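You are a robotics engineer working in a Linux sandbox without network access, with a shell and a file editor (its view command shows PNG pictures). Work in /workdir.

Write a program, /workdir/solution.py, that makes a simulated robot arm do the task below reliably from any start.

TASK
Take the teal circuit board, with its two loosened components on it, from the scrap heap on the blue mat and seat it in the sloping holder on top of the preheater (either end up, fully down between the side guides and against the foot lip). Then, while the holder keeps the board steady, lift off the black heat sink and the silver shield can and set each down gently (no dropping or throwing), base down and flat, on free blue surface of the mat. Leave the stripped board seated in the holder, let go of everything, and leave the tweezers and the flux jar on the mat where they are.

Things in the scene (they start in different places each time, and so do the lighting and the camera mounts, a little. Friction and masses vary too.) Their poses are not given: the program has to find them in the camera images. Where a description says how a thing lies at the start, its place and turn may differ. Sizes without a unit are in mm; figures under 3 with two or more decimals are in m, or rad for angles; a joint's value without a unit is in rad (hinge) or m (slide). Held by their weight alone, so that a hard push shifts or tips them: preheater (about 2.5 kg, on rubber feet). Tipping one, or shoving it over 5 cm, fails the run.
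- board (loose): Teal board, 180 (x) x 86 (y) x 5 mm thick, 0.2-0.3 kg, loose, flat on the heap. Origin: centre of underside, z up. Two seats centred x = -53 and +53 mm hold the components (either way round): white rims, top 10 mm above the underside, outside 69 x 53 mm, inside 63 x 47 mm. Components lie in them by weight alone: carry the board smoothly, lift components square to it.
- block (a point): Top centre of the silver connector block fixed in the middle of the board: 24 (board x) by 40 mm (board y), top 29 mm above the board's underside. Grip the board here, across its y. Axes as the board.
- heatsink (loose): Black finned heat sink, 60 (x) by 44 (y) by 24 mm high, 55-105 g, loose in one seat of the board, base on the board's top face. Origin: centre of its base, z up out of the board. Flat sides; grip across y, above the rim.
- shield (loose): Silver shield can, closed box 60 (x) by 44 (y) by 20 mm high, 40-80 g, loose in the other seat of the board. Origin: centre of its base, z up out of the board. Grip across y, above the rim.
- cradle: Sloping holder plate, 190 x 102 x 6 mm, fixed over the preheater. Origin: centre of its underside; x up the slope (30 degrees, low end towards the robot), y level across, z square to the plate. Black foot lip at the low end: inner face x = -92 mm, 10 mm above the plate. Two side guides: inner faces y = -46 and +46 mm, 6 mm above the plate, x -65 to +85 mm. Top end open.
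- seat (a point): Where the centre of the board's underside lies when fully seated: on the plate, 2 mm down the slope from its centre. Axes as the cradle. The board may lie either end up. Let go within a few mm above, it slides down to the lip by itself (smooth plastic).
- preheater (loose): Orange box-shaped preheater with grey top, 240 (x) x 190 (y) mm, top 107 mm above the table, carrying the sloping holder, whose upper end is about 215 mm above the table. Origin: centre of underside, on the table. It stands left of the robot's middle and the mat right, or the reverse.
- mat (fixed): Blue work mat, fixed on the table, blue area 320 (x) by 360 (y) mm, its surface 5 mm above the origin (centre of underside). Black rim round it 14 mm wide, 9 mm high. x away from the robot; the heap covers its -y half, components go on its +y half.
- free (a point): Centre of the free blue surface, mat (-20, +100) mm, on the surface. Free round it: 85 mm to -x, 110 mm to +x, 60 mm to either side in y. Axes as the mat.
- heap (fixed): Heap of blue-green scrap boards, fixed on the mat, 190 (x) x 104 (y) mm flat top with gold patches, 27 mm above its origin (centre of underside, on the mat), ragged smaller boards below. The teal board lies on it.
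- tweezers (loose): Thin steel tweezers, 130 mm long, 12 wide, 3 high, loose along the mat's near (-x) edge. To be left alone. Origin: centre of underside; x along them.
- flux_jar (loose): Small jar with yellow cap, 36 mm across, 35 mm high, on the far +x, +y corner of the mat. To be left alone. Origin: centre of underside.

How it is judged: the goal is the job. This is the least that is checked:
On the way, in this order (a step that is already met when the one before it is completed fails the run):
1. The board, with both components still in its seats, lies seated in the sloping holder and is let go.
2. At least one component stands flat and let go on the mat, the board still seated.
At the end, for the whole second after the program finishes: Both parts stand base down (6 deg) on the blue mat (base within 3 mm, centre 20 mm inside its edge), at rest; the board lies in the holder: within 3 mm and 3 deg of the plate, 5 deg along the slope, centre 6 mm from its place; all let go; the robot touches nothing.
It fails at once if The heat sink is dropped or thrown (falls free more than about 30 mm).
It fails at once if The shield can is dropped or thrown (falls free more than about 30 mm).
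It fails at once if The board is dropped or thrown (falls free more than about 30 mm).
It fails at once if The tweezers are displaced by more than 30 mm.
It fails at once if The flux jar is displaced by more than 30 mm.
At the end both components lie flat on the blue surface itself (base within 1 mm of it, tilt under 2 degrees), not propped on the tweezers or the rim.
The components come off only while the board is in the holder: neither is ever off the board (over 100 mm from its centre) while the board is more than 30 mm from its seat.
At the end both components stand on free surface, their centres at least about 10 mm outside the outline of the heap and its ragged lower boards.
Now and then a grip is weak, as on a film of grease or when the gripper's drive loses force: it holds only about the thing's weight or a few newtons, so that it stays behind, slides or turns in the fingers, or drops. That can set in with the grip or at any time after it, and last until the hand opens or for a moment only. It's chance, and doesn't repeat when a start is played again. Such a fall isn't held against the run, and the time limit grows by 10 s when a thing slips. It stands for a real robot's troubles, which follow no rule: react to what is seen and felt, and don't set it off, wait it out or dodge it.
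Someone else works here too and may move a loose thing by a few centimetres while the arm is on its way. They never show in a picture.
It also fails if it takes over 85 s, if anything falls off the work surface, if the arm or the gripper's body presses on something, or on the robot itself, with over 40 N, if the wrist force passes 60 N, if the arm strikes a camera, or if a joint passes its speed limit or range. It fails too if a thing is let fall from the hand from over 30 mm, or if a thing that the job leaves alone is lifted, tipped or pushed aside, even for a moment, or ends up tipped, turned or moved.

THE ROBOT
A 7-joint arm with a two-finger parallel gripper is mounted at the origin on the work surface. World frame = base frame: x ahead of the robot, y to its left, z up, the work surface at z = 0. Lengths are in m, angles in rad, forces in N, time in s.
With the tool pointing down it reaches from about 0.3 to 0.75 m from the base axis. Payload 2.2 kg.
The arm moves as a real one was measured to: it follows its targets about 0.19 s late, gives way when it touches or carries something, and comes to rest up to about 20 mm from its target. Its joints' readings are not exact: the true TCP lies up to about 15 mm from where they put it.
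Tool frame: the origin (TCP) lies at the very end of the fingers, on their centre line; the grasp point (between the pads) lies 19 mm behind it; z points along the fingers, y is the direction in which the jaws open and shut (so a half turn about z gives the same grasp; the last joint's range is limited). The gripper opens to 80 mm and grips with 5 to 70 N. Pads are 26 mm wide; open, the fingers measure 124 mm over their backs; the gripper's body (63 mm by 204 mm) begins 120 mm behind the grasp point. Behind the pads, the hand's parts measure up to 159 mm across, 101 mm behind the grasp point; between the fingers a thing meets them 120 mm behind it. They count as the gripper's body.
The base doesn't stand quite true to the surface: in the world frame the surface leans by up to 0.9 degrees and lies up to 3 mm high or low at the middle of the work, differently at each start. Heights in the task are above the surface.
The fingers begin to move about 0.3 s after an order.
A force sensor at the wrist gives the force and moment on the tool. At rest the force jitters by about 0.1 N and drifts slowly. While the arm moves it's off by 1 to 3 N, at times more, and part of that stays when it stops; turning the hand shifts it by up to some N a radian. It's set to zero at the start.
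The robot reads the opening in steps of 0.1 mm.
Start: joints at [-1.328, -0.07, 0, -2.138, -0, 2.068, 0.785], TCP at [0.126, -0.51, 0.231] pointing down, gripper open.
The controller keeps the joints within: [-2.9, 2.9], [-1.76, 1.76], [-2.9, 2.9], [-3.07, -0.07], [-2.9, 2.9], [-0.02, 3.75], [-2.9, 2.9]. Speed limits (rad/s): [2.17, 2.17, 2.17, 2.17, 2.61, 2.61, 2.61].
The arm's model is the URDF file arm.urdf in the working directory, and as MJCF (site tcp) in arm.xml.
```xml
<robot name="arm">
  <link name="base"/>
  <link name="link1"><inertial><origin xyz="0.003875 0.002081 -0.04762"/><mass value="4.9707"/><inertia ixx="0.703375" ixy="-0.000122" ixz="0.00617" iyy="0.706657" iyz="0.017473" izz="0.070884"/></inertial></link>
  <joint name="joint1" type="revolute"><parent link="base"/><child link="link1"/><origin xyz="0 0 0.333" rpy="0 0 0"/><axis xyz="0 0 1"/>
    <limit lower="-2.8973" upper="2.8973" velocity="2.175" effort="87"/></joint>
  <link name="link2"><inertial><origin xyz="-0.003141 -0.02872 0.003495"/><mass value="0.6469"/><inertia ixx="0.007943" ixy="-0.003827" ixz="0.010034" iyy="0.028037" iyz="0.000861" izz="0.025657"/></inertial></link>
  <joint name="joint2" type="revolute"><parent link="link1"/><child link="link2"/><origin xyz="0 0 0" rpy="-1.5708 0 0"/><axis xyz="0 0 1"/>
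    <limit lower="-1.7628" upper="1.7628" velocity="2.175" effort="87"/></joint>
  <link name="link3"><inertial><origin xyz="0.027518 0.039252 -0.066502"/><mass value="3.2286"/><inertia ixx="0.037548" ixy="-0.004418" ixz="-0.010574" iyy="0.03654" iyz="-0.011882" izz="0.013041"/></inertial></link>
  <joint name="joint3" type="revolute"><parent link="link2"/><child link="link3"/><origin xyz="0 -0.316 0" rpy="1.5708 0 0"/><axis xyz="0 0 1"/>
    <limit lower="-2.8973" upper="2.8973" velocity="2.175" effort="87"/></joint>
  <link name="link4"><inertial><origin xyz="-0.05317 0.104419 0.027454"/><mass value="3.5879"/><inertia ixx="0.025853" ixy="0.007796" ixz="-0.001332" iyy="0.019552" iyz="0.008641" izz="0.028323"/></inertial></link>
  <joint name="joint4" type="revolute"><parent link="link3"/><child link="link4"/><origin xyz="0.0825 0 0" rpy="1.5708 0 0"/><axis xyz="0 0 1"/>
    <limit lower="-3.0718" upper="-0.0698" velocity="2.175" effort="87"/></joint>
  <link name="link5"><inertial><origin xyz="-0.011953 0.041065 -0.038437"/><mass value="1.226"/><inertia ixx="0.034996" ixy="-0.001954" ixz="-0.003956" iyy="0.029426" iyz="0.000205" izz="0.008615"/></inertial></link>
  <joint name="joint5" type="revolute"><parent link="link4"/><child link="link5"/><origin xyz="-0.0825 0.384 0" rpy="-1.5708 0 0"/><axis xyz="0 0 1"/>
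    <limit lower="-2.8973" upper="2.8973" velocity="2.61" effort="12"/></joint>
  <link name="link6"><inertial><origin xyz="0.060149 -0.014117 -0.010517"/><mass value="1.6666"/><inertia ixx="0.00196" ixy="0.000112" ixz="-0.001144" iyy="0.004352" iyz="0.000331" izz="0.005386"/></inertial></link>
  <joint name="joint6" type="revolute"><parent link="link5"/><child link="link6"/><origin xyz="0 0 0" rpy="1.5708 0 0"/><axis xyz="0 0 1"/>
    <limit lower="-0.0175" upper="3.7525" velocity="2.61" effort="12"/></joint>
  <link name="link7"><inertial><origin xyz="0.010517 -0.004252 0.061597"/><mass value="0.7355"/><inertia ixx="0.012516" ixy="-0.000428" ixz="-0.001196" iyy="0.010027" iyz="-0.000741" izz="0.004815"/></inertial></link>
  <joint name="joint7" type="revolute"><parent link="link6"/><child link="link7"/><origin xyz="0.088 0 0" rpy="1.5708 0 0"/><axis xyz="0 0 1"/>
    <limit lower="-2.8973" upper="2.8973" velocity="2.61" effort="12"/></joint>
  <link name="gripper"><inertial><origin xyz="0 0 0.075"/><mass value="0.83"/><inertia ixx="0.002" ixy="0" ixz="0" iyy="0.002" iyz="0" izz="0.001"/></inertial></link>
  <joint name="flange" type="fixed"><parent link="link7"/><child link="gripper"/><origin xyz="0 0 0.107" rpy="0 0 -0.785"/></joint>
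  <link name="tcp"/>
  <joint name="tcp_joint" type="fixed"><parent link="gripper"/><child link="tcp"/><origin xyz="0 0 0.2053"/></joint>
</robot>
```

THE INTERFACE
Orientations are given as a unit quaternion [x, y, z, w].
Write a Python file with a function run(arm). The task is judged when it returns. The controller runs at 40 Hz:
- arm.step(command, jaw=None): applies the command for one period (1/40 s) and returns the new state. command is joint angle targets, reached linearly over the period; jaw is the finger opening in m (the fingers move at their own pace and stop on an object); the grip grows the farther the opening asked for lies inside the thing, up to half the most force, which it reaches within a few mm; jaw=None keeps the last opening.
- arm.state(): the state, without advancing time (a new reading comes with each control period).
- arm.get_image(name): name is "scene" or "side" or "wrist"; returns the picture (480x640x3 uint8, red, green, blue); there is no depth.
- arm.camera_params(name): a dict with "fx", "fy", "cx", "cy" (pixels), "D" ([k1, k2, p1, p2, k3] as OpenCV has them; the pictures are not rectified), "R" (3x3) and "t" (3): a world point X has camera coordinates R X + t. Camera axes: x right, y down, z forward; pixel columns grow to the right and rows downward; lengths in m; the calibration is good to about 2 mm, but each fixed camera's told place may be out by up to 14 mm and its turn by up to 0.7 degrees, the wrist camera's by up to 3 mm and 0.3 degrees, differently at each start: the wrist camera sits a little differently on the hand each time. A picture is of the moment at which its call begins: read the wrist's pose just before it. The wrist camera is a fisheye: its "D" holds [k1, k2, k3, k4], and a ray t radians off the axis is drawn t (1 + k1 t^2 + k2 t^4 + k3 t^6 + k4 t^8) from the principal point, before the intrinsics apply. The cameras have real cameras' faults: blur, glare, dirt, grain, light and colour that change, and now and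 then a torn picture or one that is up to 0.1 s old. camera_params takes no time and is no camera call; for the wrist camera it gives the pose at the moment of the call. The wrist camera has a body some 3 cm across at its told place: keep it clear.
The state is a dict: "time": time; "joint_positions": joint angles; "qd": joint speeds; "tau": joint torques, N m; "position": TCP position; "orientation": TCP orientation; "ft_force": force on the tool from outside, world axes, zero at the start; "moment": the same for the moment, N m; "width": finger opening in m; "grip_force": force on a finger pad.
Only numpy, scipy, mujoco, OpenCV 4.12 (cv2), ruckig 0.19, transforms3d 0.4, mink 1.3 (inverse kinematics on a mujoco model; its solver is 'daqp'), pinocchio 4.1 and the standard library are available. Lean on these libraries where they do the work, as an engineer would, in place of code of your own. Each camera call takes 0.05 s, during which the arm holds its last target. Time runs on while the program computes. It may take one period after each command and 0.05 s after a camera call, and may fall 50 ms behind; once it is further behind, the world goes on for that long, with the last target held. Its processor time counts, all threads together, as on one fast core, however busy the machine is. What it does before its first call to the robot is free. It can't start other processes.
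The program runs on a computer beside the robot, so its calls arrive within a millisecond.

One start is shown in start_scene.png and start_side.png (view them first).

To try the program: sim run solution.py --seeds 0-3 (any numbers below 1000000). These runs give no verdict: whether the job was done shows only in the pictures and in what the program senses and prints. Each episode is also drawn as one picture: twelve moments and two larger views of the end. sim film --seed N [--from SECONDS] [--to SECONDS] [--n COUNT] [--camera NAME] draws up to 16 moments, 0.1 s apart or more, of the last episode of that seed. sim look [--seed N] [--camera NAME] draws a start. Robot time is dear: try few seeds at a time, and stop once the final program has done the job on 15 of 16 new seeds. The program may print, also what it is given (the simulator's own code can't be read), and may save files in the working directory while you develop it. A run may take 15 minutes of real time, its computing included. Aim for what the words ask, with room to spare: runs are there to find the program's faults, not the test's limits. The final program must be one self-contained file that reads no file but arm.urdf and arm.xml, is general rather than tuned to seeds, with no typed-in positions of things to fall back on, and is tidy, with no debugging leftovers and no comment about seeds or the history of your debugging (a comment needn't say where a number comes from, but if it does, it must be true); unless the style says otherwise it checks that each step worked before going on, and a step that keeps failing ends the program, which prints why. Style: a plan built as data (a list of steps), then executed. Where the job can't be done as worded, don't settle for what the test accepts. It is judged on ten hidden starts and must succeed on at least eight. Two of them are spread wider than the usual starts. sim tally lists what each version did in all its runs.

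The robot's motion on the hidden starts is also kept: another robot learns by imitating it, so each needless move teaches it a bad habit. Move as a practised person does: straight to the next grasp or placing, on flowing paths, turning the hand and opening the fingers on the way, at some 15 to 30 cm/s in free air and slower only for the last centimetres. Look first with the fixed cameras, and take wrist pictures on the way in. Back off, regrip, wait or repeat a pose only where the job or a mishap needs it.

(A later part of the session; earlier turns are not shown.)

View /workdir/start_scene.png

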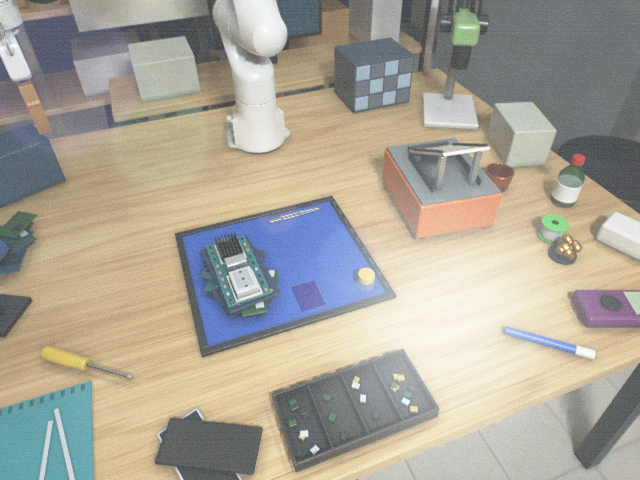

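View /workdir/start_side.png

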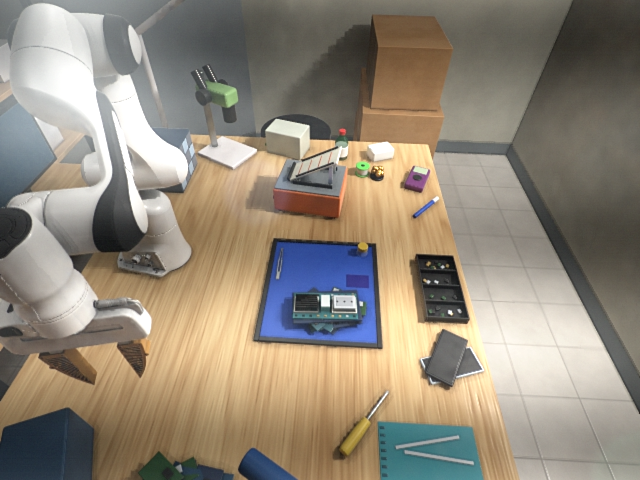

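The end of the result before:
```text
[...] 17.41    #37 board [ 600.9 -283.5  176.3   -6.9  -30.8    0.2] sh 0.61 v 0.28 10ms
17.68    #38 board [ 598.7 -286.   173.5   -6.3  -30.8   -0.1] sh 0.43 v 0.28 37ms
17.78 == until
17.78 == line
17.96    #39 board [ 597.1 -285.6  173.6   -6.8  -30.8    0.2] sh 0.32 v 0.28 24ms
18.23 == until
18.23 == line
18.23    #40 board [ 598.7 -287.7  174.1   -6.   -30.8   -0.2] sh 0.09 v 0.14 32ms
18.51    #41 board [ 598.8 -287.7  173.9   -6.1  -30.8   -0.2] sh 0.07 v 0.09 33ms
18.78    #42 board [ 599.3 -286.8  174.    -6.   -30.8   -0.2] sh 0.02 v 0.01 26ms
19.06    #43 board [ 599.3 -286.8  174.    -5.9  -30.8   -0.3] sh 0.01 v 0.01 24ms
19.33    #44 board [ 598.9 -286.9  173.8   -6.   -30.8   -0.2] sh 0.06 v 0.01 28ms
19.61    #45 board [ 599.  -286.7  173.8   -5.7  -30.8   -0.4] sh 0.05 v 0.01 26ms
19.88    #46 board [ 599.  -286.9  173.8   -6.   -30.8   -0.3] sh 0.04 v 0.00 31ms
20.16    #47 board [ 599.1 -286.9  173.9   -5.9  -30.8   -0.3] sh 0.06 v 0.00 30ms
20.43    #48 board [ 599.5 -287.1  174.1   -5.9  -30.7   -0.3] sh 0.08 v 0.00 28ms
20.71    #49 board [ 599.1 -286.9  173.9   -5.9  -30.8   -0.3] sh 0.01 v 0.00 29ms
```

```bash
cd /workdir; export OMP_NUM_THREADS=1; cat > dev/ov.py <<'E'
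from util import *
V=Vision();ims=[]
for spec in sys.argv[1].split():
  sd,ids=spec.split(':');L=pickle.load(open(f'/workdir/data/run{sd}.pkl','rb'))
  for i in map(int,ids.split(',')):
    pic=Picture(*L['pics'][i][1]);fs=[f for f in L['fits'] if f['pic']==i];poses=dict(fs[-1]['scene']) if fs else {}
    for f in fs:
        poses[f['name']]=f['pose']
        if f['name']=='board': poses.update({n:f['pose']@T for n,T in f['riding'].items()})
    im=overlay(V,pic,poses,{f['name'] for f in fs},2.5)[130:880,540:1030] if len(sys.argv)<3 else overlay(V,pic,poses,{f['name'] for f in fs},1)
    ims.append(cv2.putText(im.copy(),f'{sd}:{i}',(5,20),0,.7,(255,0,0),2))
montage(ims,4 if len(sys.argv)<3 else 3)
E
python dev/ov.py "1:10,11,18,23 2:8,19,22,25 3:9,22,40,43"
```

View /workdir/pics/o.png

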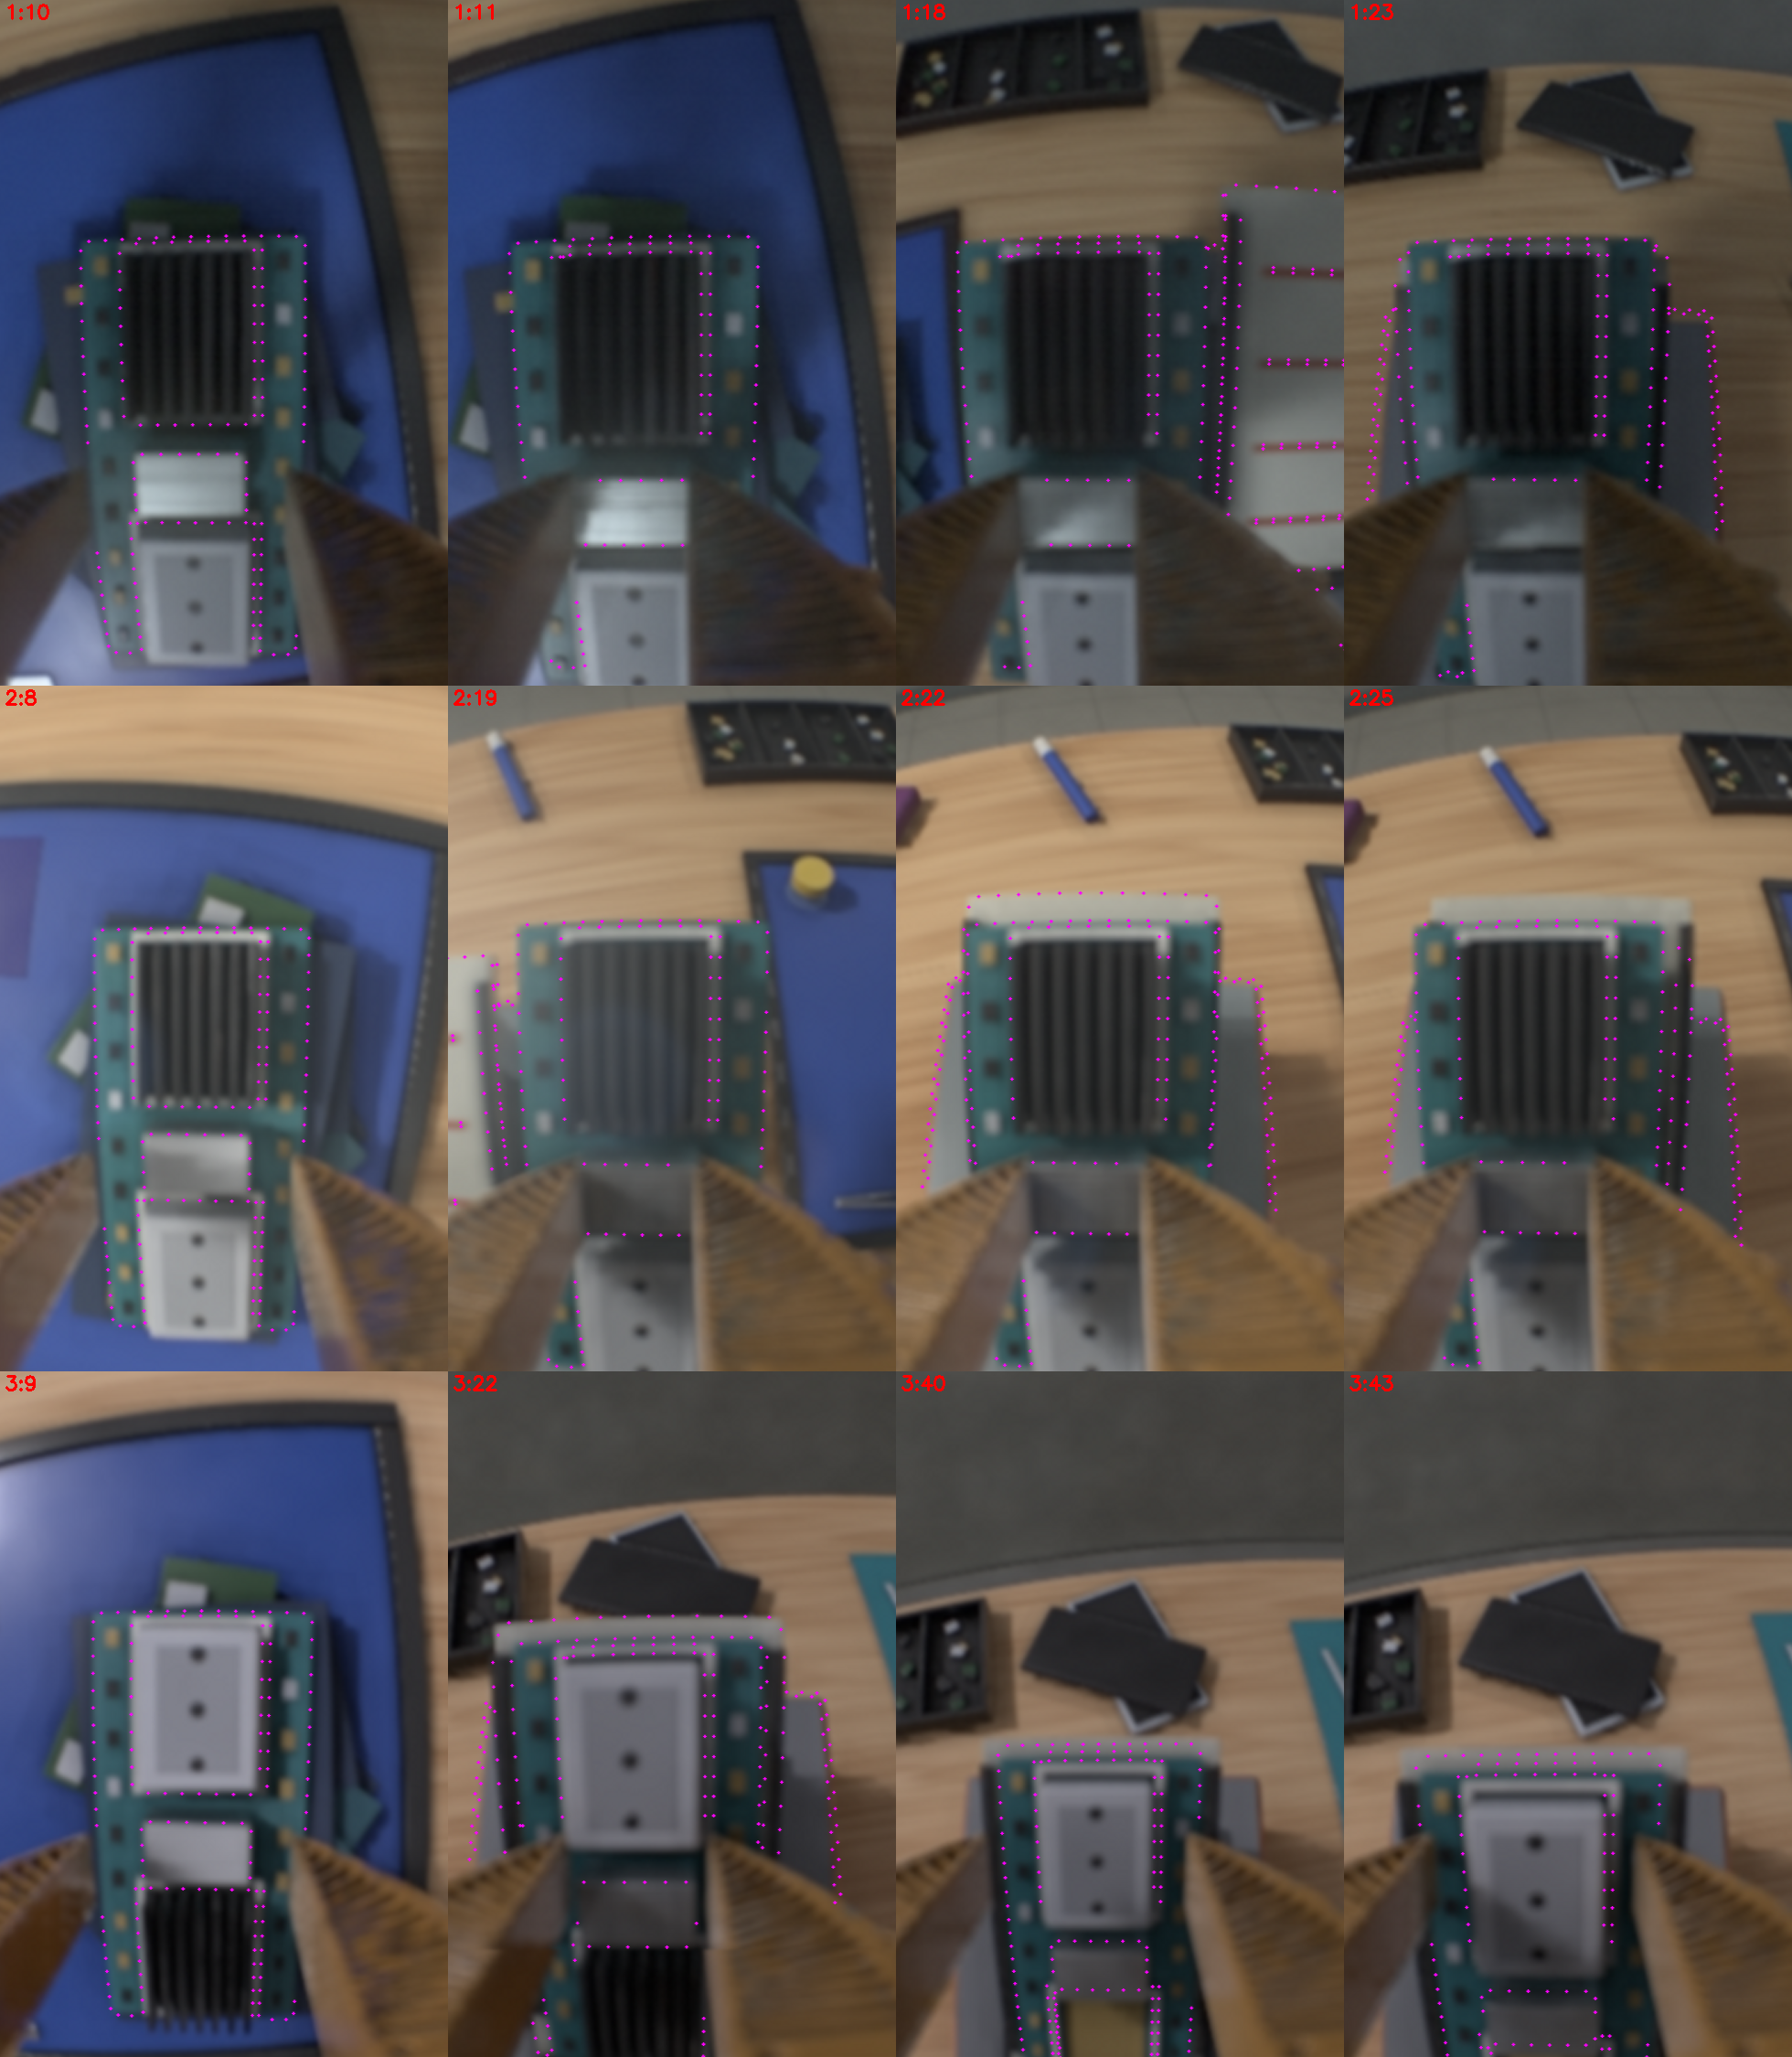

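```bash
cd /workdir; export OMP_NUM_THREADS=1; cat > dev/rect.py <<'E'
from util import *
ims=[]
for sd,i,n,z in[(0,8,'board',6),(2,7,'board',6),(0,39,'board',5),(0,40,'board',5)]:
    L=pickle.load(open(f'/workdir/data/run{sd}.pkl','rb'));pic=Picture(*L['pics'][i][1]);T=[f for f in L['fits'] if f['pic']==i and f['name']==n][0]['pose']
    Y,X=np.meshgrid(np.arange(50,-50,-.2),np.arange(100,-100,-.2));P=np.stack([X,Y,X*0+z],-1)*MM
    im=pic.sample(pic.project(apply(T,P))).clip(0,255).astype(np.uint8)
    for x in range(-80,81,20):
        for y in(-36,36): cv2.rectangle(im,((50-y-2)*5,(100-x-3)*5),((50-y+2)*5,(100-x+3)*5),(255,0,255),1)
    cv2.rectangle(im,(35,50),(465,950),(255,0,255),1)
    ims.append(im)
montage(ims,4)
E
python dev/rect.py
```

View /workdir/pics/o.png

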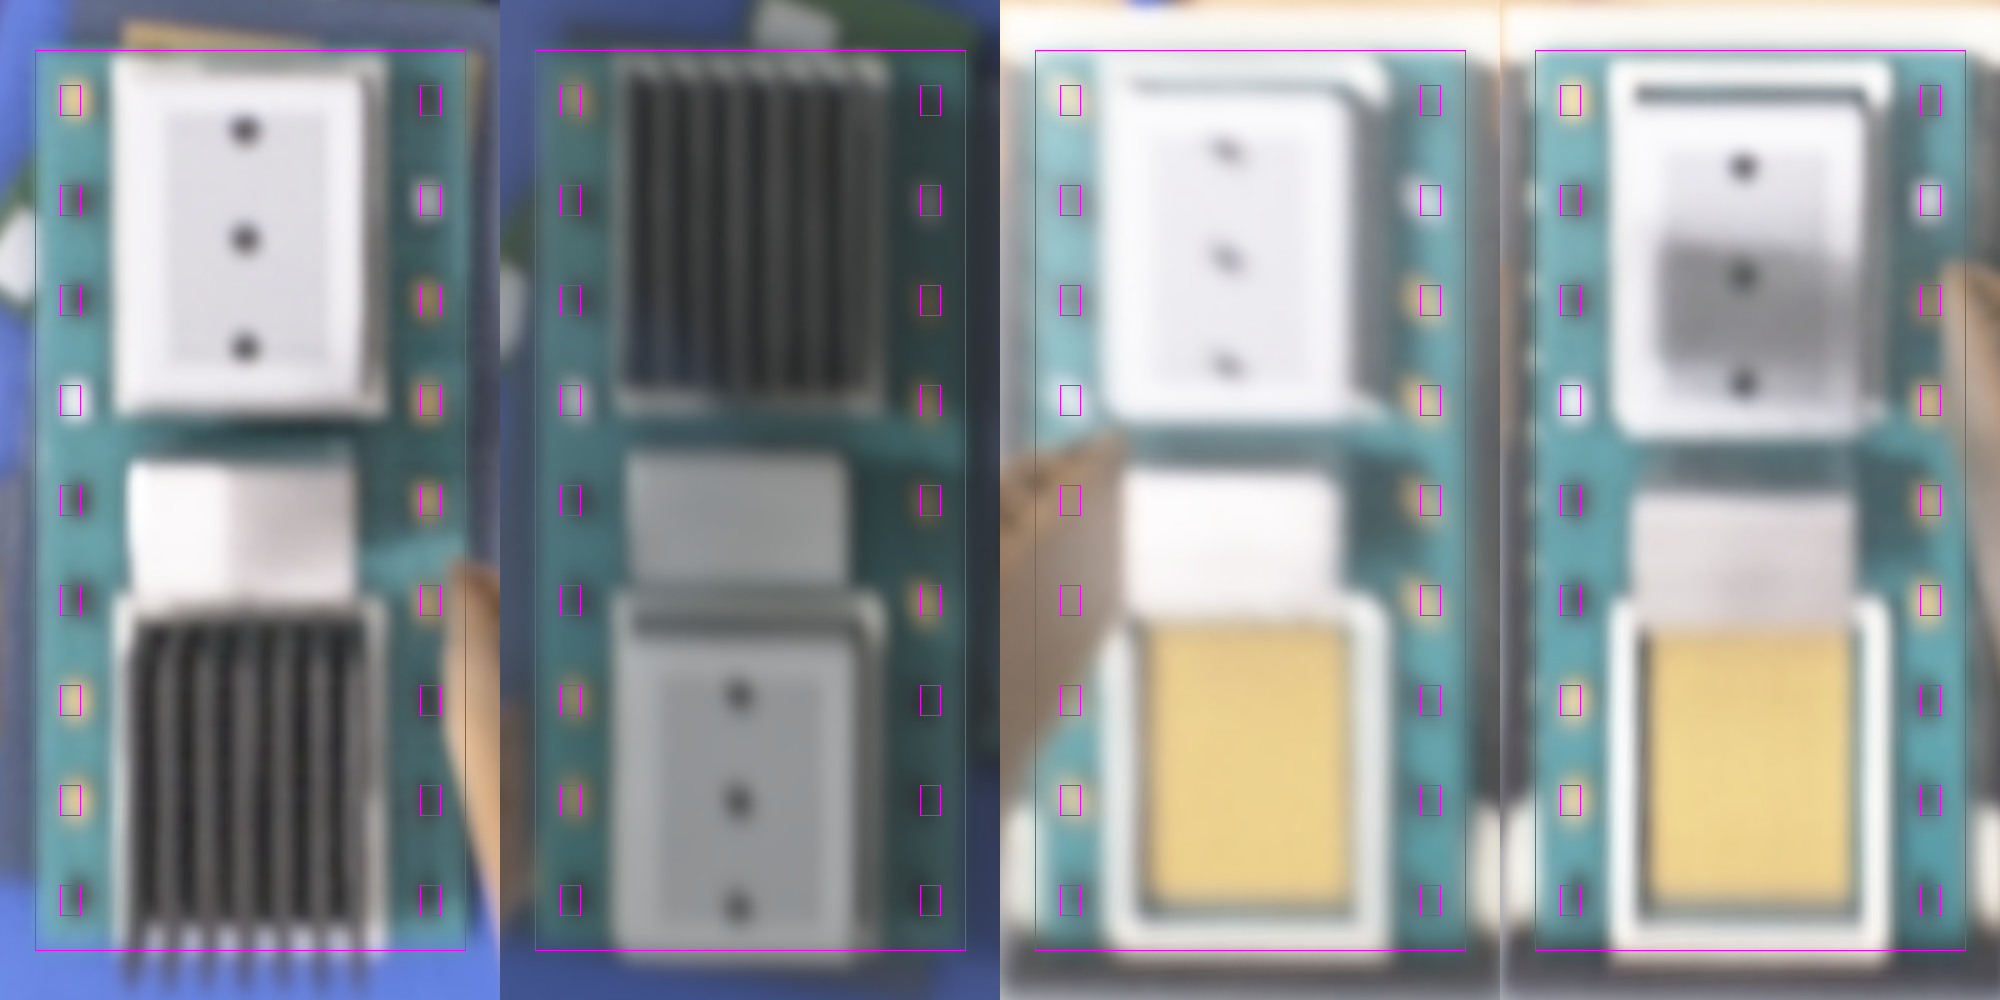

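```bash
cd /workdir; export OMP_NUM_THREADS=1; python - <<'E'
import sys;sys.path.insert(0,'dev');from ed import edit
edit(("UNKNOWN = (np.nan,) * 3","GOLD, UNKNOWN = (215, 185, 115), (np.nan,) * 3"),
("""WHITE, 53)],""","""WHITE, 53),
              *[box(pm(28, x), pm(20), (5, 5.2), GOLD) for x in (-53, 53)],
              *[box(pm(3.5, x), pm(2.5, y), (5.4, 6), colour)
                for y, row in CHIPS.items() for x, colour in zip(range(-80, 81, 20), row)]],"""),
("SHAPES = {","""CHIPS = {35.5: (BLACK, GOLD, GOLD, BLACK, BLACK, WHITE, BLACK, BLACK, GOLD),
         -35.5: (BLACK, BLACK, BLACK, GOLD, GOLD, GOLD, GOLD, WHITE, BLACK)}
SHAPES = {"""),
("BLACK) for x in (-18, 0, 18)","BLACK) for x in (-20, 0, 20)"),
("""        if known.sum() < 0.25""","""        known &= (geom >= self.first[name]) | ~np.isin(geom, self.covers[name])
        if known.sum() < 0.2"""),
("        _, points, colours = self.cast(picture, picture.eye","        geom, points, colours = self.cast(picture, picture.eye"),
)
s=open('solution.py').read()
s=s.replace("        known &= (geom >= self.first[name]) | ~np.isin(geom, self.covers[name])\n","        if name in ('mat', 'holder'):       # what is carried over them does not move with them\n            known &= geom < self.first['board']\n")
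a=s.index("    def visible_edges");b=s.index("ACROSS = ")
s=s[:a]+'''    def visible_edges(self, picture, poses, name):
        """The thing's edge samples that should show in the picture."""
        self.arrange(picture, poses)
        local, along, owner = self.edges[name]
        points, along = apply(poses[name], local), along @ poses[name][:3, :3].T
        rays = points - picture.eye
        distance = np.linalg.norm(rays, axis=1)
        side = np.cross(along, rays)
        side *= (distance / picture.focal / np.linalg.norm(side, axis=1))[:, None]
        middle = len(ACROSS) // 2
        beside = points + side * ACROSS[middle - 1:middle + 1, None, None]
        geom, hits, _ = self.cast(picture, beside.reshape(-1, 3))
        nearer = distance - np.linalg.norm(hits - picture.eye, axis=1).reshape(2, -1)
        pixels = picture.project(points)
        keep = ((geom.reshape(2, -1) == owner + self.first[name]).any(0)
                & (nearer.max(0) < 0.02 * distance) & picture.shows(pixels))
        if not keep.any():
            return Edges(*[()] * len(Edges._fields))
        local, points, along, side, pixels = (a[keep] for a in (local, points, along, side, pixels))
        tangent = picture.project(points + along * MM) - pixels
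        normal = tangent[:, ::-1] * (1, -1) / (np.linalg.norm(tangent, axis=1, keepdims=True) + 1e-9)
        normal *= np.sign(np.sum(normal * (picture.project(points + side) - pixels), 1))[:, None]
        _, _, colours = self.cast(picture, (points + side * ACROSS[:, None, None]).reshape(-1, 3))
        colours = (colours @ self.CHANNELS.T).reshape(len(ACROSS), -1, 3)
        rises = np.diff(colours, axis=0)
        strength = np.linalg.norm(rises[middle - 1], axis=1)
        direction = rises[middle - 1] / (strength[:, None] + 1e-9)
        # Blur lets neighbouring edges shift and weaken each other: predict where each one peaks.
        slope = BLURRED @ np.einsum('knc,nc->kn', rises, direction)
        lean = LEANS[np.nan_to_num(slope).argmax(0)]
        keep = (strength > 35) & (slope.max(0) > 30) & (np.abs(lean) < 1.1)
        contrast = slope.max(0) / (colours[..., 0].mean(0) + DIM)
        return Edges(*(a[keep] for a in (local, normal, direction, contrast, lean)))

    def measure(self, picture, T, edges, reach):
        """How the edges move across the picture with the pose, and how well each fits at each offset."""
        nudged = T @ NUDGES
        pixels = picture.project(edges.point @ nudged[:, :3, :3].transpose(0, 2, 1) + nudged[:, None, :3, 3])
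        J = np.einsum('knc,nc->nk', pixels[1:] - pixels[0], edges.normal) / NUDGE
        offsets = np.arange(-reach - 2, reach + 3) + edges.lean[:, None]
        profile = picture.sample(pixels[0][:, None] + edges.normal[:, None] * offsets[..., None])
        profile = cv2.transform(profile, self.CHANNELS)
        rise = profile[:, 2:] - profile[:, :-2]
        slope = np.einsum('nkc,nc->nk', rise, edges.direction.astype(np.float32))
        before, here, after = slope[:, :-2], slope[:, 1:-1], slope[:, 2:]
        place = np.arange(-reach, reach + 1) + 0.5 * (after - before) / np.maximum(2 * here - before - after, 1e-3)
        likeness = here ** 2 / (np.einsum('nkc,nkc->nk', rise, rise)[:, 1:-1] + 1)
        light = (profile[:, 4:, 0] + profile[:, :-4, 0]) / 2 + DIM
        merit = np.minimum(here / light / (0.3 * edges.contrast[:, None]), 1) * likeness
        return J, place, np.where((here >= before) & (here > after) & (here > 2.5), merit, 0)

    def vote(self, picture, poses, name, searches, reach=56):
        """Lets the edges vote on the thing's pose, over one set of twists after another."""
        edges = self.visible_edges(picture, poses, name)
        if len(edges.point) < 25:
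            return poses[name]
        J, _, merit = self.measure(picture, poses[name], edges, reach)
        merit = cv2.filter2D(merit.astype(np.float32) ** 2, -1, np.array([[.25, .75, 1, .75, .25]]))
        rows = np.broadcast_to(np.arange(len(J), dtype=np.float32)[:, None], (len(J), 1))
        twist = np.zeros(6)
        for steps in searches:
            trials = twist + steps
            columns = (J @ trials.T + reach).astype(np.float32)
            votes = cv2.remap(merit, columns, np.repeat(rows, len(trials), 1), cv2.INTER_NEAREST).mean(0)
            twist = trials[np.argmax(votes - 0.25 * np.linalg.norm(trials * SIZE, axis=1))]
        return poses[name] @ twisted(twist)

    def fit(self, picture, poses, name, prior, sigma, reaches=(5, 4, 3, 2)):
        """Pulls the model's edges onto the picture's; returns the pose and the share that match.

        The pose is held towards `prior`, by standard deviations `sigma` (shifts, turns)."""
        T, share = poses[name], 0.
        stiffness = 1 / np.r_[sigma, 0.3] ** 2
        for turn, reach in enumerate(reaches):
            if turn % 2 == 0:
                edges = self.visible_edges(picture, {**poses, name: T}, name)
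                if len(edges.point) < 25:
                    return T, 0.
            J, place, merit = self.measure(picture, T, edges, reach)
            J = np.c_[J, -edges.direction[:, 0]]     # bright areas bleed into dark ones
            away = inv(prior) @ T
            away = np.r_[away[:3, 3], Rotation.from_matrix(away[:3, :3]).as_rotvec(), 0]
            step, rows = np.zeros(7), np.arange(len(J))
            for scale in (reach / 2, reach / 3, max(reach / 4, 0.7)):
                weight = merit / (1 + ((place - (J @ step)[:, None]) / scale) ** 2) ** 2
                best = weight.argmax(1)
                weight, found = weight[rows, best], place[rows, best]
                A = J.T * weight
                step = np.linalg.solve(A @ J + np.diag(stiffness), A @ found - stiffness * away)
            matched = (merit[rows, best] > 0.25) & (np.abs(found - J @ step) < 1.2)
            crosswise = np.abs(J[:, 0]) > np.abs(J[:, 1])
            share = min((np.sum(matched & kind) + 12 * matched.mean()) / (np.sum(kind) + 12)
                        for kind in (crosswise, ~crosswise))
            T = T @ twisted(step[:6])
        return T, float(share)


Edges = namedtuple('Edges', 'point normal direction contrast lean')
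DIM = 25    # brightness added before taking a contrast, against grain in the dark
'''+s[b:]
a=s.index("NUDGES = ");b=s.index("# ---------------------------------------------------------------- motion")
s=s[:a]+'''NUDGES = twisted(np.r_[np.zeros((1, 6)), np.diag(NUDGE)])


def twists(x=(0, 1), y=(0, 1), z=(0, 1), roll=(0, 1), pitch=(0, 1), yaw=(0, 1)):
    """All combinations of small moves; each axis is (reach, step) in millimetres or degrees."""
    axes = [step * np.arange(-(reach // step), reach // step + 1) for reach, step in (x, y, z, roll, pitch, yaw)]
    return np.array(list(itertools.product(*axes))) * UNITS


def grid(**axes):
    return twisted(twists(**axes))


'''+s[b:]
s=s.replace("SIZE = np.array([1, 1, 1, .22, .22, .22])               # weighs turns against shifts, m/rad\n","")
s=s.replace("DEG = np.pi / 180\n","DEG = np.pi / 180\nUNITS = np.array([MM] * 3 + [DEG] * 3)\nSIZE = np.array([1, 1, 1, .22, .22, .22])       # weighs turns against shifts, m/rad\n")
s=s.replace("def apply(T","def twisted(twist):\n    \"\"\"Pose from shifts along, and turns about, x, y and z.\"\"\"\n    return matrix(twist[..., [0, 1, 2, 5, 4, 3]])\n\n\ndef apply(T")
s=s.replace("([MM] * 3 + [DEG] * 3)","UNITS").replace("UNITS = np.arrayUNITS","UNITS = np.array([MM] * 3 + [DEG] * 3)")
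a=s.index("BENCH_STEPS = ");b=s.index("RESTING = ")
s=s[:a]+'''BENCH_STEPS = grid(x=(60, 20), y=(60, 20), yaw=(30, 15))
HEAP_STEPS = grid(x=(72, 6), y=(42, 6), yaw=(42, 7))
WIDE_STEPS = grid(x=(56, 8), y=(56, 8), yaw=(12, 6))
MEDIUM_STEPS = grid(x=(20, 5), y=(20, 5), yaw=(9, 3))
FINE_STEPS = grid(x=(6, 2), y=(6, 2), yaw=(4, 2))
NEARBY = [twists(x=(6, 6), y=(10, 1), z=(10, 5), yaw=(3, 1)), twists(x=(14, 1), z=(9, 3)),
          twists(x=(3, 1), y=(2, 1), z=(6, 3), yaw=(1, 1))]
FARTHER = [twists(y=(40, 1), yaw=(12, 1)), twists(x=(40, 1), z=(9, 3)), twists(x=(3, 1.5), y=(4, 1), z=(6, 3), yaw=(2, 1))]
SLIPPED = [twists(x=(12, 1.5), z=(15, 3), pitch=(24, 3))]
'''+s[b:]
s=s.replace("FINE_STEPS[FINE_STEPS[:, 2, 3] == 0]","FINE_STEPS")
open('solution.py','w').write(s)
E
sed -i 's/l,no,c,_=V.visible_edges(pic,poses,n)/l=V.visible_edges(pic,poses,n).point/' dev/util.py
cat > dev/bench.py <<'E'
from util import *
V=Vision();rng=np.random.default_rng(0)
def ld(p,riding): return {**p,**{n:p['board']@T for n,T in riding.items()}}
for sd in map(int,sys.argv[1].split(',')):
  L=pickle.load(open(f'/workdir/data/run{sd}.pkl','rb'));cnt=0
  for f in L['fits']:
    n=f['name']
    if n not in sys.argv[2].split(',') or (f['held']==n)!=(len(sys.argv)>3): continue
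    if f['speed']<.015:
        cnt+=1
        if cnt>2: continue
    pic=Picture(*L['pics'][f['pic']][1]);poses=f['scene'];T0=poses[n];t=time.perf_counter()
    if f['held']==n:
        T,sh=V.fit(pic,poses,n,T0,GRIPPED);T,sh=V.fit(pic,ld({**poses,n:T},f['riding']),n,T,GRIPPED);print(sd,f['pic'],show(inv(pic.hand)@T),'%.2f'%sh);continue
    T=V.vote(pic,poses,n,NEARBY,24);T,sh=V.fit(pic,ld({**poses,n:T},f['riding']),n,T,RESTING);ms=(time.perf_counter()-t)*1e3
    res=[]
    for mode in(0,1):
      ok=0;bad=0;t=time.perf_counter()
      for k in range(6):
        a=rng.uniform(0,7);S=T@shift(30*np.cos(a),30*np.sin(a),0,rng.uniform(-6,6))
        if mode: S,_=V.scan([pic],ld({**poses,n:S},f['riding']),n,WIDE_STEPS,7)
        S=V.vote(pic,ld({**poses,n:S},f['riding']),n,NEARBY if mode else FARTHER,24 if mode else 56);S,s2=V.fit(pic,ld({**poses,n:S},f['riding']),n,S,RESTING)
        if np.linalg.norm((S-T)[:3,3])<.005: ok+=1
        else: bad=max(bad,s2)
      res.append(f'{ok} {bad:.2f} {(time.perf_counter()-t)/6*1e3:.0f}ms')
    print(sd,f['pic'],n,show(T),'%.2f (old %.2f) v%.2f %.0fms'%(sh,f['share'],f['speed'],ms),res)
E
python dev/bench.py 0,1,2,3 board,holder; python dev/bench.py 0,1,2 board held
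```

```text
0 2 board [ 513.8 -268.3   36.9   12.2    0.     0.1] 0.57 (old 0.65) v0.22 17ms ['5 0.54 16ms', '5 0.29 33ms']
0 3 board [ 512.7 -272.7   43.3   12.5    0.     0.3] 0.47 (old 0.59) v0.24 16ms ['6 0.00 18ms', '6 0.00 30ms']
0 4 board [ 516.  -272.3   41.1   12.4    0.     0.4] 0.63 (old 0.69) v0.23 17ms ['6 0.00 17ms', '6 0.00 33ms']
0 5 board [ 518.1 -272.8   39.5   12.7    0.2    0.6] 0.64 (old 0.67) v0.24 17ms ['5 0.26 18ms', '6 0.00 32ms']
0 6 board [ 519.8 -275.    41.4   12.6    0.2    0.6] 0.66 (old 0.62) v0.23 19ms ['6 0.00 20ms', '6 0.00 36ms']
0 7 board [ 521.1 -276.1   41.2   12.4    0.3    0.7] 0.58 (old 0.53) v0.24 20ms ['5 0.18 19ms', '6 0.00 34ms']
0 8 board [ 521.9 -276.8   40.6   12.4    0.3    0.6] 0.72 (old 0.56) v0.19 16ms ['6 0.00 16ms', '6 0.00 30ms']
0 9 board [ 522.2 -276.6   40.5   12.4    0.1    0.7] 0.76 (old 0.53) v0.10 16ms ['6 0.00 17ms', '6 0.00 28ms']
0 17 holder [588.3 168.6 172.9   7.3   0.1   0. ] 0.49 (old 0.55) v0.21 20ms ['5 0.10 23ms', '6 0.00 39ms']
0 18 holder [588.9 164.3 179.5   6.8  -0.6  -0.3] 0.39 (old 0.56) v0.16 17ms ['1 0.51 18ms', '6 0.00 28ms']
0 19 holder [590.5 166.  177.8   7.1  -0.2   0.1] 0.62 (old 0.71) v0.18 15ms ['5 0.06 15ms', '6 0.00 24ms']
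0 20 holder [590.8 164.1 181.9   7.   -0.1   0.3] 0.57 (old 0.48) v0.23 14ms ['6 0.00 13ms', '5 0.36 20ms']
0 21 holder [598.1 168.4 174.1   6.7  -0.    0.4] 0.49 (old 0.50) v0.14 11ms ['5 0.27 12ms', '5 0.06 20ms']
0 22 holder [593.9 167.9 178.3   6.8  -0.1   0.5] 0.45 (old 0.49) v0.09 12ms ['5 0.18 12ms', '3 0.09 20ms']
0 23 board [592.5 167.9 177.4   7.2 -30.2  -0.1] 0.67 (old 0.65) v0.02 14ms ['4 0.03 15ms', '5 0.19 26ms']
0 23 holder [594.  167.3 177.6   6.8  -0.1   0.5] 0.41 (old 0.48) v0.02 13ms ['6 0.00 12ms', '4 0.05 18ms']
0 24 board [592.7 168.1 176.8   6.8 -30.3   0.1] 0.76 (old 0.67) v0.02 15ms ['6 0.00 14ms', '6 0.00 25ms']
0 25 board [592.8 168.5 175.9   6.8 -30.4   0.1] 0.77 (old 0.69) v0.07 15ms ['6 0.00 16ms', '6 0.00 27ms']
0 26 board [592.8 169.5 176.3   7.  -30.5  -0. ] 0.64 (old 0.40) v0.11 16ms ['4 0.16 16ms', '6 0.00 27ms']
0 27 board [591.8 170.2 177.1   6.7 -30.3   0. ] 0.67 (old 0.55) v0.06 15ms ['6 0.00 17ms', '6 0.00 30ms']
0 36 board [584.1 167.5 175.2   8.4 -30.1  -0.7] 0.25 (old 0.28) v0.32 20ms ['5 0.11 21ms', '0 0.17 31ms']
0 37 board [588.2 170.2 174.3   7.8 -30.1  -0.4] 0.35 (old 0.25) v0.26 18ms ['2 0.21 19ms', '4 0.10 31ms']
0 38 board [590.4 167.8 176.7   7.1 -30.1  -0.2] 0.37 (old 0.51) v0.30 19ms ['2 0.30 19ms', '3 0.12 26ms']
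0 39 board [591.5 166.2 178.5   7.1 -30.1  -0.2] 0.41 (old 0.54) v0.27 21ms ['6 0.00 22ms', '5 0.06 33ms']
0 40 board [593.2 167.  176.6   6.7 -29.9   0. ] 0.82 (old 0.77) v0.14 17ms ['6 0.00 17ms', '6 0.00 30ms']
1 2 holder [ 496.3 -257.1  170.3    0.1   -0.1    0.4] 0.50 (old 0.45) v0.26 22ms ['5 0.09 22ms', '6 0.00 32ms']
1 3 holder [ 497.7 -257.1  171.8   -0.4    0.1    0.4] 0.47 (old 0.39) v0.27 17ms ['6 0.00 20ms', '6 0.00 34ms']
1 4 board [498.4  54.9  37.   -4.8  -0.    0.1] 0.63 (old 0.52) v0.28 16ms ['5 0.57 16ms', '5 0.53 30ms']
1 4 holder [ 499.3 -259.   174.2   -0.3   -0.4   -0.1] 0.23 (old 0.23) v0.28 17ms ['6 0.00 19ms', '4 0.04 32ms']
1 5 board [498.9  54.3  39.3  -4.2  -0.    0.1] 0.75 (old 0.57) v0.19 17ms ['6 0.00 18ms', '6 0.00 30ms']
1 5 holder [ 500.9 -258.1  174.3   -0.5   -0.3   -0.2] 0.37 (old 0.21) v0.19 15ms ['6 0.00 16ms', '6 0.00 28ms']
1 6 board [501.3  55.1  39.4  -4.5  -0.    0. ] 0.53 (old 0.49) v0.25 16ms ['5 0.49 18ms', '5 0.54 29ms']
1 6 holder [ 503.2 -259.   174.2   -0.3    0.    -0.4] 0.56 (old 0.40) v0.25 15ms ['6 0.00 18ms', '6 0.00 30ms']
1 7 board [503.4  55.4  39.5  -4.4  -0.2   0. ] 0.62 (old 0.47) v0.21 16ms ['6 0.00 19ms', '6 0.00 31ms']
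1 7 holder [ 504.6 -258.8  174.9   -0.3    0.1    0.1] 0.48 (old 0.44) v0.21 18ms ['5 0.08 21ms', '6 0.00 32ms']
1 8 board [504.8  55.4  39.3  -4.5  -0.1   0. ] 0.55 (old 0.38) v0.23 16ms ['3 0.21 18ms', '6 0.00 31ms']
1 9 board [506.3  54.3  40.2  -4.5  -0.1  -0.2] 0.42 (old 0.44) v0.27 20ms ['3 0.13 19ms', '6 0.00 33ms']
1 10 board [506.4  55.1  38.5  -4.7  -0.2  -0.2] 0.64 (old 0.51) v0.13 14ms ['5 0.17 15ms', '6 0.00 29ms']
1 16 holder [ 504.4 -261.6  174.4   -1.1    0.4    0.1] 0.50 (old 0.56) v0.21 20ms ['2 0.38 20ms', '6 0.00 34ms']
1 17 holder [ 502.7 -262.1  174.9   -1.     0.5    0.1] 0.60 (old 0.57) v0.22 20ms ['5 0.12 19ms', '6 0.00 30ms']
1 18 holder [ 500.8 -261.5  175.7   -0.9    0.3   -0.2] 0.61 (old 0.63) v0.21 14ms ['6 0.00 16ms', '6 0.00 27ms']
1 19 holder [ 498.4 -263.   175.1   -0.7    0.5   -0.1] 0.59 (old 0.43) v0.23 14ms ['6 0.00 13ms', '4 0.23 20ms']
1 20 holder [ 501.8 -264.2  167.1   -0.6    0.4   -0.3] 0.63 (old 0.11) v0.10 12ms ['6 0.00 12ms', '5 0.66 18ms']
1 21 holder [ 497.6 -262.5  173.6   -0.8    0.5   -0.4] 0.36 (old 0.40) v0.09 12ms ['0 0.29 13ms', '0 0.27 18ms']
1 22 holder [ 496.8 -262.6  172.9   -0.7    0.5   -0.5] 0.30 (old 0.22) v0.02 11ms ['3 0.24 12ms', '2 0.22 19ms']
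1 23 holder [ 497.  -262.5  173.    -0.8    0.5   -0.4] 0.37 (old 0.19) v0.01 13ms ['2 0.27 11ms', '0 0.22 17ms']
1 24 holder [ 497.1 -262.6  173.1   -0.7    0.5   -0.4] 0.36 (old 0.20) v0.02 12ms ['4 0.32 13ms', '1 0.36 18ms']
1 25 holder [ 497.5 -262.4  173.7   -0.9    0.5   -0.4] 0.41 (old 0.21) v0.01 11ms ['1 0.41 11ms', '3 0.30 18ms']
2 2 board [ 518.7 -247.9   31.1    3.1   -0.1   -0. ] 0.58 (old 0.82) v0.24 15ms ['5 0.20 16ms', '5 0.24 31ms']
2 3 board [ 519.7 -249.4   33.3    3.3   -0.1    0.1] 0.63 (old 0.83) v0.23 15ms ['6 0.00 18ms', '4 0.23 29ms']
2 4 board [ 520.7 -251.    35.5    3.3    0.1    0.2] 0.51 (old 0.61) v0.21 15ms ['3 0.11 18ms', '6 0.00 32ms']
2 5 board [ 522.6 -252.1   36.7    3.1    0.1    0.3] 0.55 (old 0.49) v0.25 18ms ['4 0.12 20ms', '6 0.00 33ms']
2 6 board [ 524.8 -252.9   36.2    2.9   -0.     0.2] 0.52 (old 0.59) v0.25 19ms ['6 0.00 20ms', '6 0.00 35ms']
2 7 board [ 525.8 -253.8   35.7    2.7   -0.     0.1] 0.59 (old 0.56) v0.25 21ms ['6 0.00 19ms', '6 0.00 34ms']
2 8 board [ 526.2 -253.6   35.7    2.7   -0.2    0. ] 0.78 (old 0.67) v0.14 17ms ['6 0.00 16ms', '6 0.00 31ms']
2 18 holder [440.9 247.8 170.2  -9.   -0.2  -0.2] 0.62 (old 0.55) v0.22 16ms ['3 0.31 16ms', '6 0.00 23ms']
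2 19 holder [440.9 248.4 174.4  -8.8  -0.3  -0. ] 0.50 (old 0.48) v0.19 13ms ['3 0.45 12ms', '4 0.28 21ms']
2 20 holder [441.7 249.7 174.3  -8.1  -0.4  -0.2] 0.48 (old 0.29) v0.22 11ms ['4 0.34 12ms', '5 0.20 18ms']
2 21 holder [445.7 252.5 170.4  -8.8  -0.4  -0.1] 0.48 (old 0.32) v0.16 13ms ['6 0.00 12ms', '4 0.24 17ms']
2 22 holder [444.5 251.7 172.2  -9.1  -0.3   0. ] 0.64 (old 0.58) v0.10 11ms ['4 0.18 11ms', '4 0.11 17ms']
2 23 holder [462.3 242.1 171.1  -9.2  -0.3   0.4] 0.51 (old 0.31) v0.05 11ms ['5 0.28 11ms', '2 0.26 19ms']
2 24 holder [449.  245.2 170.3  -9.4  -0.3  -0.2] 0.28 (old 0.10) v0.01 10ms ['4 0.45 11ms', '0 0.59 17ms']
2 25 holder [449.4 245.1 170.1  -9.3  -0.3  -0.2] 0.26 (old 0.32) v0.00 10ms ['0 0.48 11ms', '0 0.50 18ms']
2 32 holder [446.1 245.9 170.   -9.4  -0.3  -0.3] 0.25 (old 0.36) v0.02 11ms ['3 0.47 11ms', '0 0.47 18ms']
3 2 holder [ 606.9 -302.2  174.5   -6.    -0.3    0.1] 0.30 (old 0.16) v0.26 18ms ['6 0.00 19ms', '6 0.00 28ms']
3 3 holder [ 610.7 -301.8  173.1   -6.2   -0.1   -0. ] 0.32 (old 0.32) v0.27 12ms ['6 0.00 14ms', '6 0.00 23ms']
3 4 board [562.6  79.1  36.2  -1.3  -0.   -0. ] 0.35 (old 0.36) v0.27 14ms ['3 0.50 15ms', '0 0.50 28ms']
3 4 holder [ 613.7 -303.5  171.8   -6.3   -0.1    0.2] 0.46 (old 0.48) v0.27 14ms ['0 0.16 14ms', '6 0.00 23ms']
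3 5 board [563.   87.9  20.2  -2.2  -0.   -0. ] 0.33 (old 0.31) v0.21 13ms ['0 0.47 11ms', '0 0.48 26ms']
3 6 board [566.8  92.8  40.7  -2.3  -0.2   0. ] 0.55 (old 0.50) v0.32 18ms ['4 0.23 19ms', '5 0.14 31ms']
3 7 board [568.6  92.7  41.2  -3.   -0.2   0.1] 0.47 (old 0.44) v0.23 18ms ['3 0.22 18ms', '6 0.00 30ms']
3 8 board [570.1  92.5  42.3  -3.1  -0.3   0.1] 0.57 (old 0.48) v0.25 18ms ['6 0.00 19ms', '6 0.00 31ms']
3 9 board [570.4  93.2  39.5  -3.4  -0.5   0.1] 0.74 (old 0.67) v0.14 14ms ['6 0.00 15ms', '6 0.00 29ms']
3 16 holder [ 598.3 -288.8  172.7   -6.6   -0.2    0. ] 0.18 (old 0.20) v0.22 20ms ['1 0.20 21ms', '0 0.19 33ms']
3 17 holder [ 600.  -286.5  174.    -7.2   -0.4    0.4] 0.60 (old 0.54) v0.16 18ms ['6 0.00 18ms', '6 0.00 31ms']
3 18 holder [ 598.  -286.7  174.3   -7.1   -0.5    0.4] 0.71 (old 0.49) v0.21 15ms ['6 0.00 15ms', '6 0.00 24ms']
3 19 holder [ 595.1 -285.3  176.5   -6.8   -0.5    0.1] 0.59 (old 0.61) v0.17 12ms ['5 0.31 13ms', '6 0.00 19ms']
3 20 holder [ 599.1 -287.8  168.9   -6.7   -0.4    0.2] 0.60 (old 0.60) v0.13 12ms ['3 0.64 12ms', '1 0.37 17ms']
3 21 holder [ 597.6 -286.9  170.    -6.7   -0.5   -0.1] 0.57 (old 0.65) v0.10 12ms ['2 0.32 12ms', '5 0.12 18ms']
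3 22 board [ 593.6 -286.5  173.4   -6.   -30.7   -0.3] 0.72 (old 0.65) v0.02 14ms ['2 0.28 14ms', '5 0.22 24ms']
3 22 holder [ 595.6 -286.4  172.4   -6.5   -0.4   -0.2] 0.56 (old 0.60) v0.02 12ms ['5 0.24 12ms', '2 0.28 17ms']
3 23 board [ 594.3 -286.6  172.1   -6.   -30.9   -0.3] 0.75 (old 0.68) v0.02 14ms ['6 0.00 15ms', '6 0.00 26ms']
3 24 board [ 594.4 -286.5  171.7   -6.1  -30.9   -0.3] 0.77 (old 0.63) v0.06 16ms ['6 0.00 16ms', '5 0.00 25ms']
3 25 board [ 594.7 -285.7  171.7   -6.1  -30.8   -0.4] 0.75 (old 0.47) v0.12 13ms ['5 0.00 14ms', '6 0.00 26ms']
3 26 board [ 593.9 -284.7  172.9   -6.1  -30.7   -0.1] 0.77 (old 0.68) v0.07 16ms ['6 0.00 16ms', '6 0.00 28ms']
3 36 board [ 602.7 -284.8  175.    -6.7  -31.     0.1] 0.62 (old 0.64) v0.27 19ms ['6 0.00 18ms', '6 0.00 29ms']
3 37 board [ 600.5 -284.6  176.    -5.7  -30.9   -0.3] 0.61 (old 0.61) v0.28 17ms ['6 0.00 18ms', '6 0.00 29ms']
3 38 board [ 599.4 -290.   165.7   -6.4  -30.8   -0.1] 0.00 (old 0.43) v0.28 10ms ['0 0.51 11ms', '1 0.52 20ms']
3 39 board [ 595.3 -285.6  173.8   -7.   -30.9    0.2] 0.32 (old 0.32) v0.28 17ms ['6 0.00 18ms', '5 0.18 28ms']
3 40 board [ 593.8 -287.6  172.    -6.4  -30.8   -0.2] 0.68 (old 0.09) v0.14 16ms ['6 0.00 15ms', '6 0.00 25ms']
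3 41 board [ 594.  -287.8  172.2   -6.3  -30.9   -0.2] 0.73 (old 0.07) v0.09 12ms ['6 0.00 12ms', '6 0.00 22ms']
3 42 board [ 594.  -287.6  172.    -6.5  -30.9   -0.1] 0.69 (old 0.02) v0.01 13ms ['4 0.08 13ms', '6 0.00 22ms']
3 43 board [ 594.  -287.7  172.1   -6.5  -30.8   -0.1] 0.63 (old 0.01) v0.01 14ms ['3 0.10 13ms', '6 0.00 21ms']
0 10 [  0.1  -1.7 -11.9   0.2  -0.7   0.1] 0.62
0 11 [  0.1  -1.6 -12.    0.2  -0.9   0.1] 0.61
0 12 [  0.3  -1.7 -11.3   0.2  -1.2   0. ] 0.60
0 13 [  0.4  -2.  -10.9   0.3  -1.3   0. ] 0.67
0 14 [  0.5  -1.9 -10.9   0.3  -0.9   0. ] 0.68
0 15 [  0.5  -1.9 -10.9   0.2  -1.6  -0. ] 0.67
0 16 [ -0.2  -1.7 -10.8   0.1  -1.8   0. ] 0.58
0 17 [  0.1  -1.8 -10.6   0.1  -2.1  -0. ] 0.56
0 18 [  0.2  -1.9 -10.3   0.2  -2.1   0. ] 0.56
0 19 [  0.2  -2.  -11.    0.1  -1.3  -0.1] 0.68
0 20 [ 0.2 -2.1 -9.8  0.3 -2.5 -0.1] 0.58
0 21 [ -0.2  -1.8 -10.4   0.2  -2.3  -0.1] 0.58
0 22 [  0.2  -1.8 -10.7   0.2  -1.6  -0.1] 0.71
1 11 [ -0.2   1.3 -15.9   0.1  -1.3   0.1] 0.60
1 12 [ -0.1   1.5 -16.9  -0.2  -2.3   0.1] 0.63
1 13 [ -0.1   1.4 -17.   -0.1  -2.4   0.1] 0.60
1 14 [ -0.1   1.2 -15.9   0.   -1.5   0.1] 0.66
1 15 [ -0.1   1.5 -16.3  -0.2  -2.1   0.1] 0.82
1 16 [ -0.1   1.5 -16.4  -0.2  -2.1   0.1] 0.83
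1 17 [ -0.1   1.7 -16.7  -0.3  -2.    0.1] 0.78
1 18 [ -0.2   1.4 -14.    0.1  -0.5   0.1] 0.79
1 19 [ -0.    1.6 -15.1  -0.1  -0.7   0.2] 0.87
1 20 [ -0.1   1.4 -14.5   0.1   0.1   0.2] 0.80
1 21 [  0.1   1.5 -14.5   0.   -0.1   0.2] 0.90
1 22 [ -0.    1.4 -15.2  -0.1  -0.4   0.1] 0.85
1 24 [ -0.    1.4 -15.3  -0.1  -0.5   0.1] 0.88
2 9 [  0.   -1.2 -13.3  -0.1  -0.8   0. ] 0.67
2 10 [  0.   -1.3 -13.3  -0.1  -0.8  -0. ] 0.68
2 11 [  0.   -1.2 -13.5  -0.2  -1.1   0. ] 0.67
2 12 [ -0.1  -1.3 -13.1  -0.2  -0.7  -0. ] 0.68
2 13 [  0.3  -1.4 -12.7  -0.1  -1.   -0. ] 0.81
2 14 [  0.3  -1.4 -12.6  -0.1  -1.   -0. ] 0.77
2 15 [  0.4  -1.4 -12.8  -0.1  -0.9  -0.1] 0.80
2 16 [  0.4  -1.4 -12.6  -0.2  -0.9  -0. ] 0.78
2 17 [  0.3  -1.4 -12.7  -0.2  -0.8  -0. ] 0.76
2 18 [  0.4  -1.3 -12.9  -0.3  -0.9   0. ] 0.76
2 19 [  0.5  -1.2 -13.4  -0.3  -0.6   0. ] 0.67
2 20 [  0.4  -1.5 -13.1  -0.3  -0.5  -0. ] 0.82
2 21 [  0.4  -1.4 -14.   -0.4  -0.4  -0. ] 0.67
2 22 [  0.1  -1.3 -14.6  -0.3  -0.1   0. ] 0.82
2 23 [  0.5  -1.1 -14.   -0.5  -0.6   0.1] 0.72
2 32 [  0.1  -1.3 -14.6  -0.4  -0.5   0. ] 0.69
```

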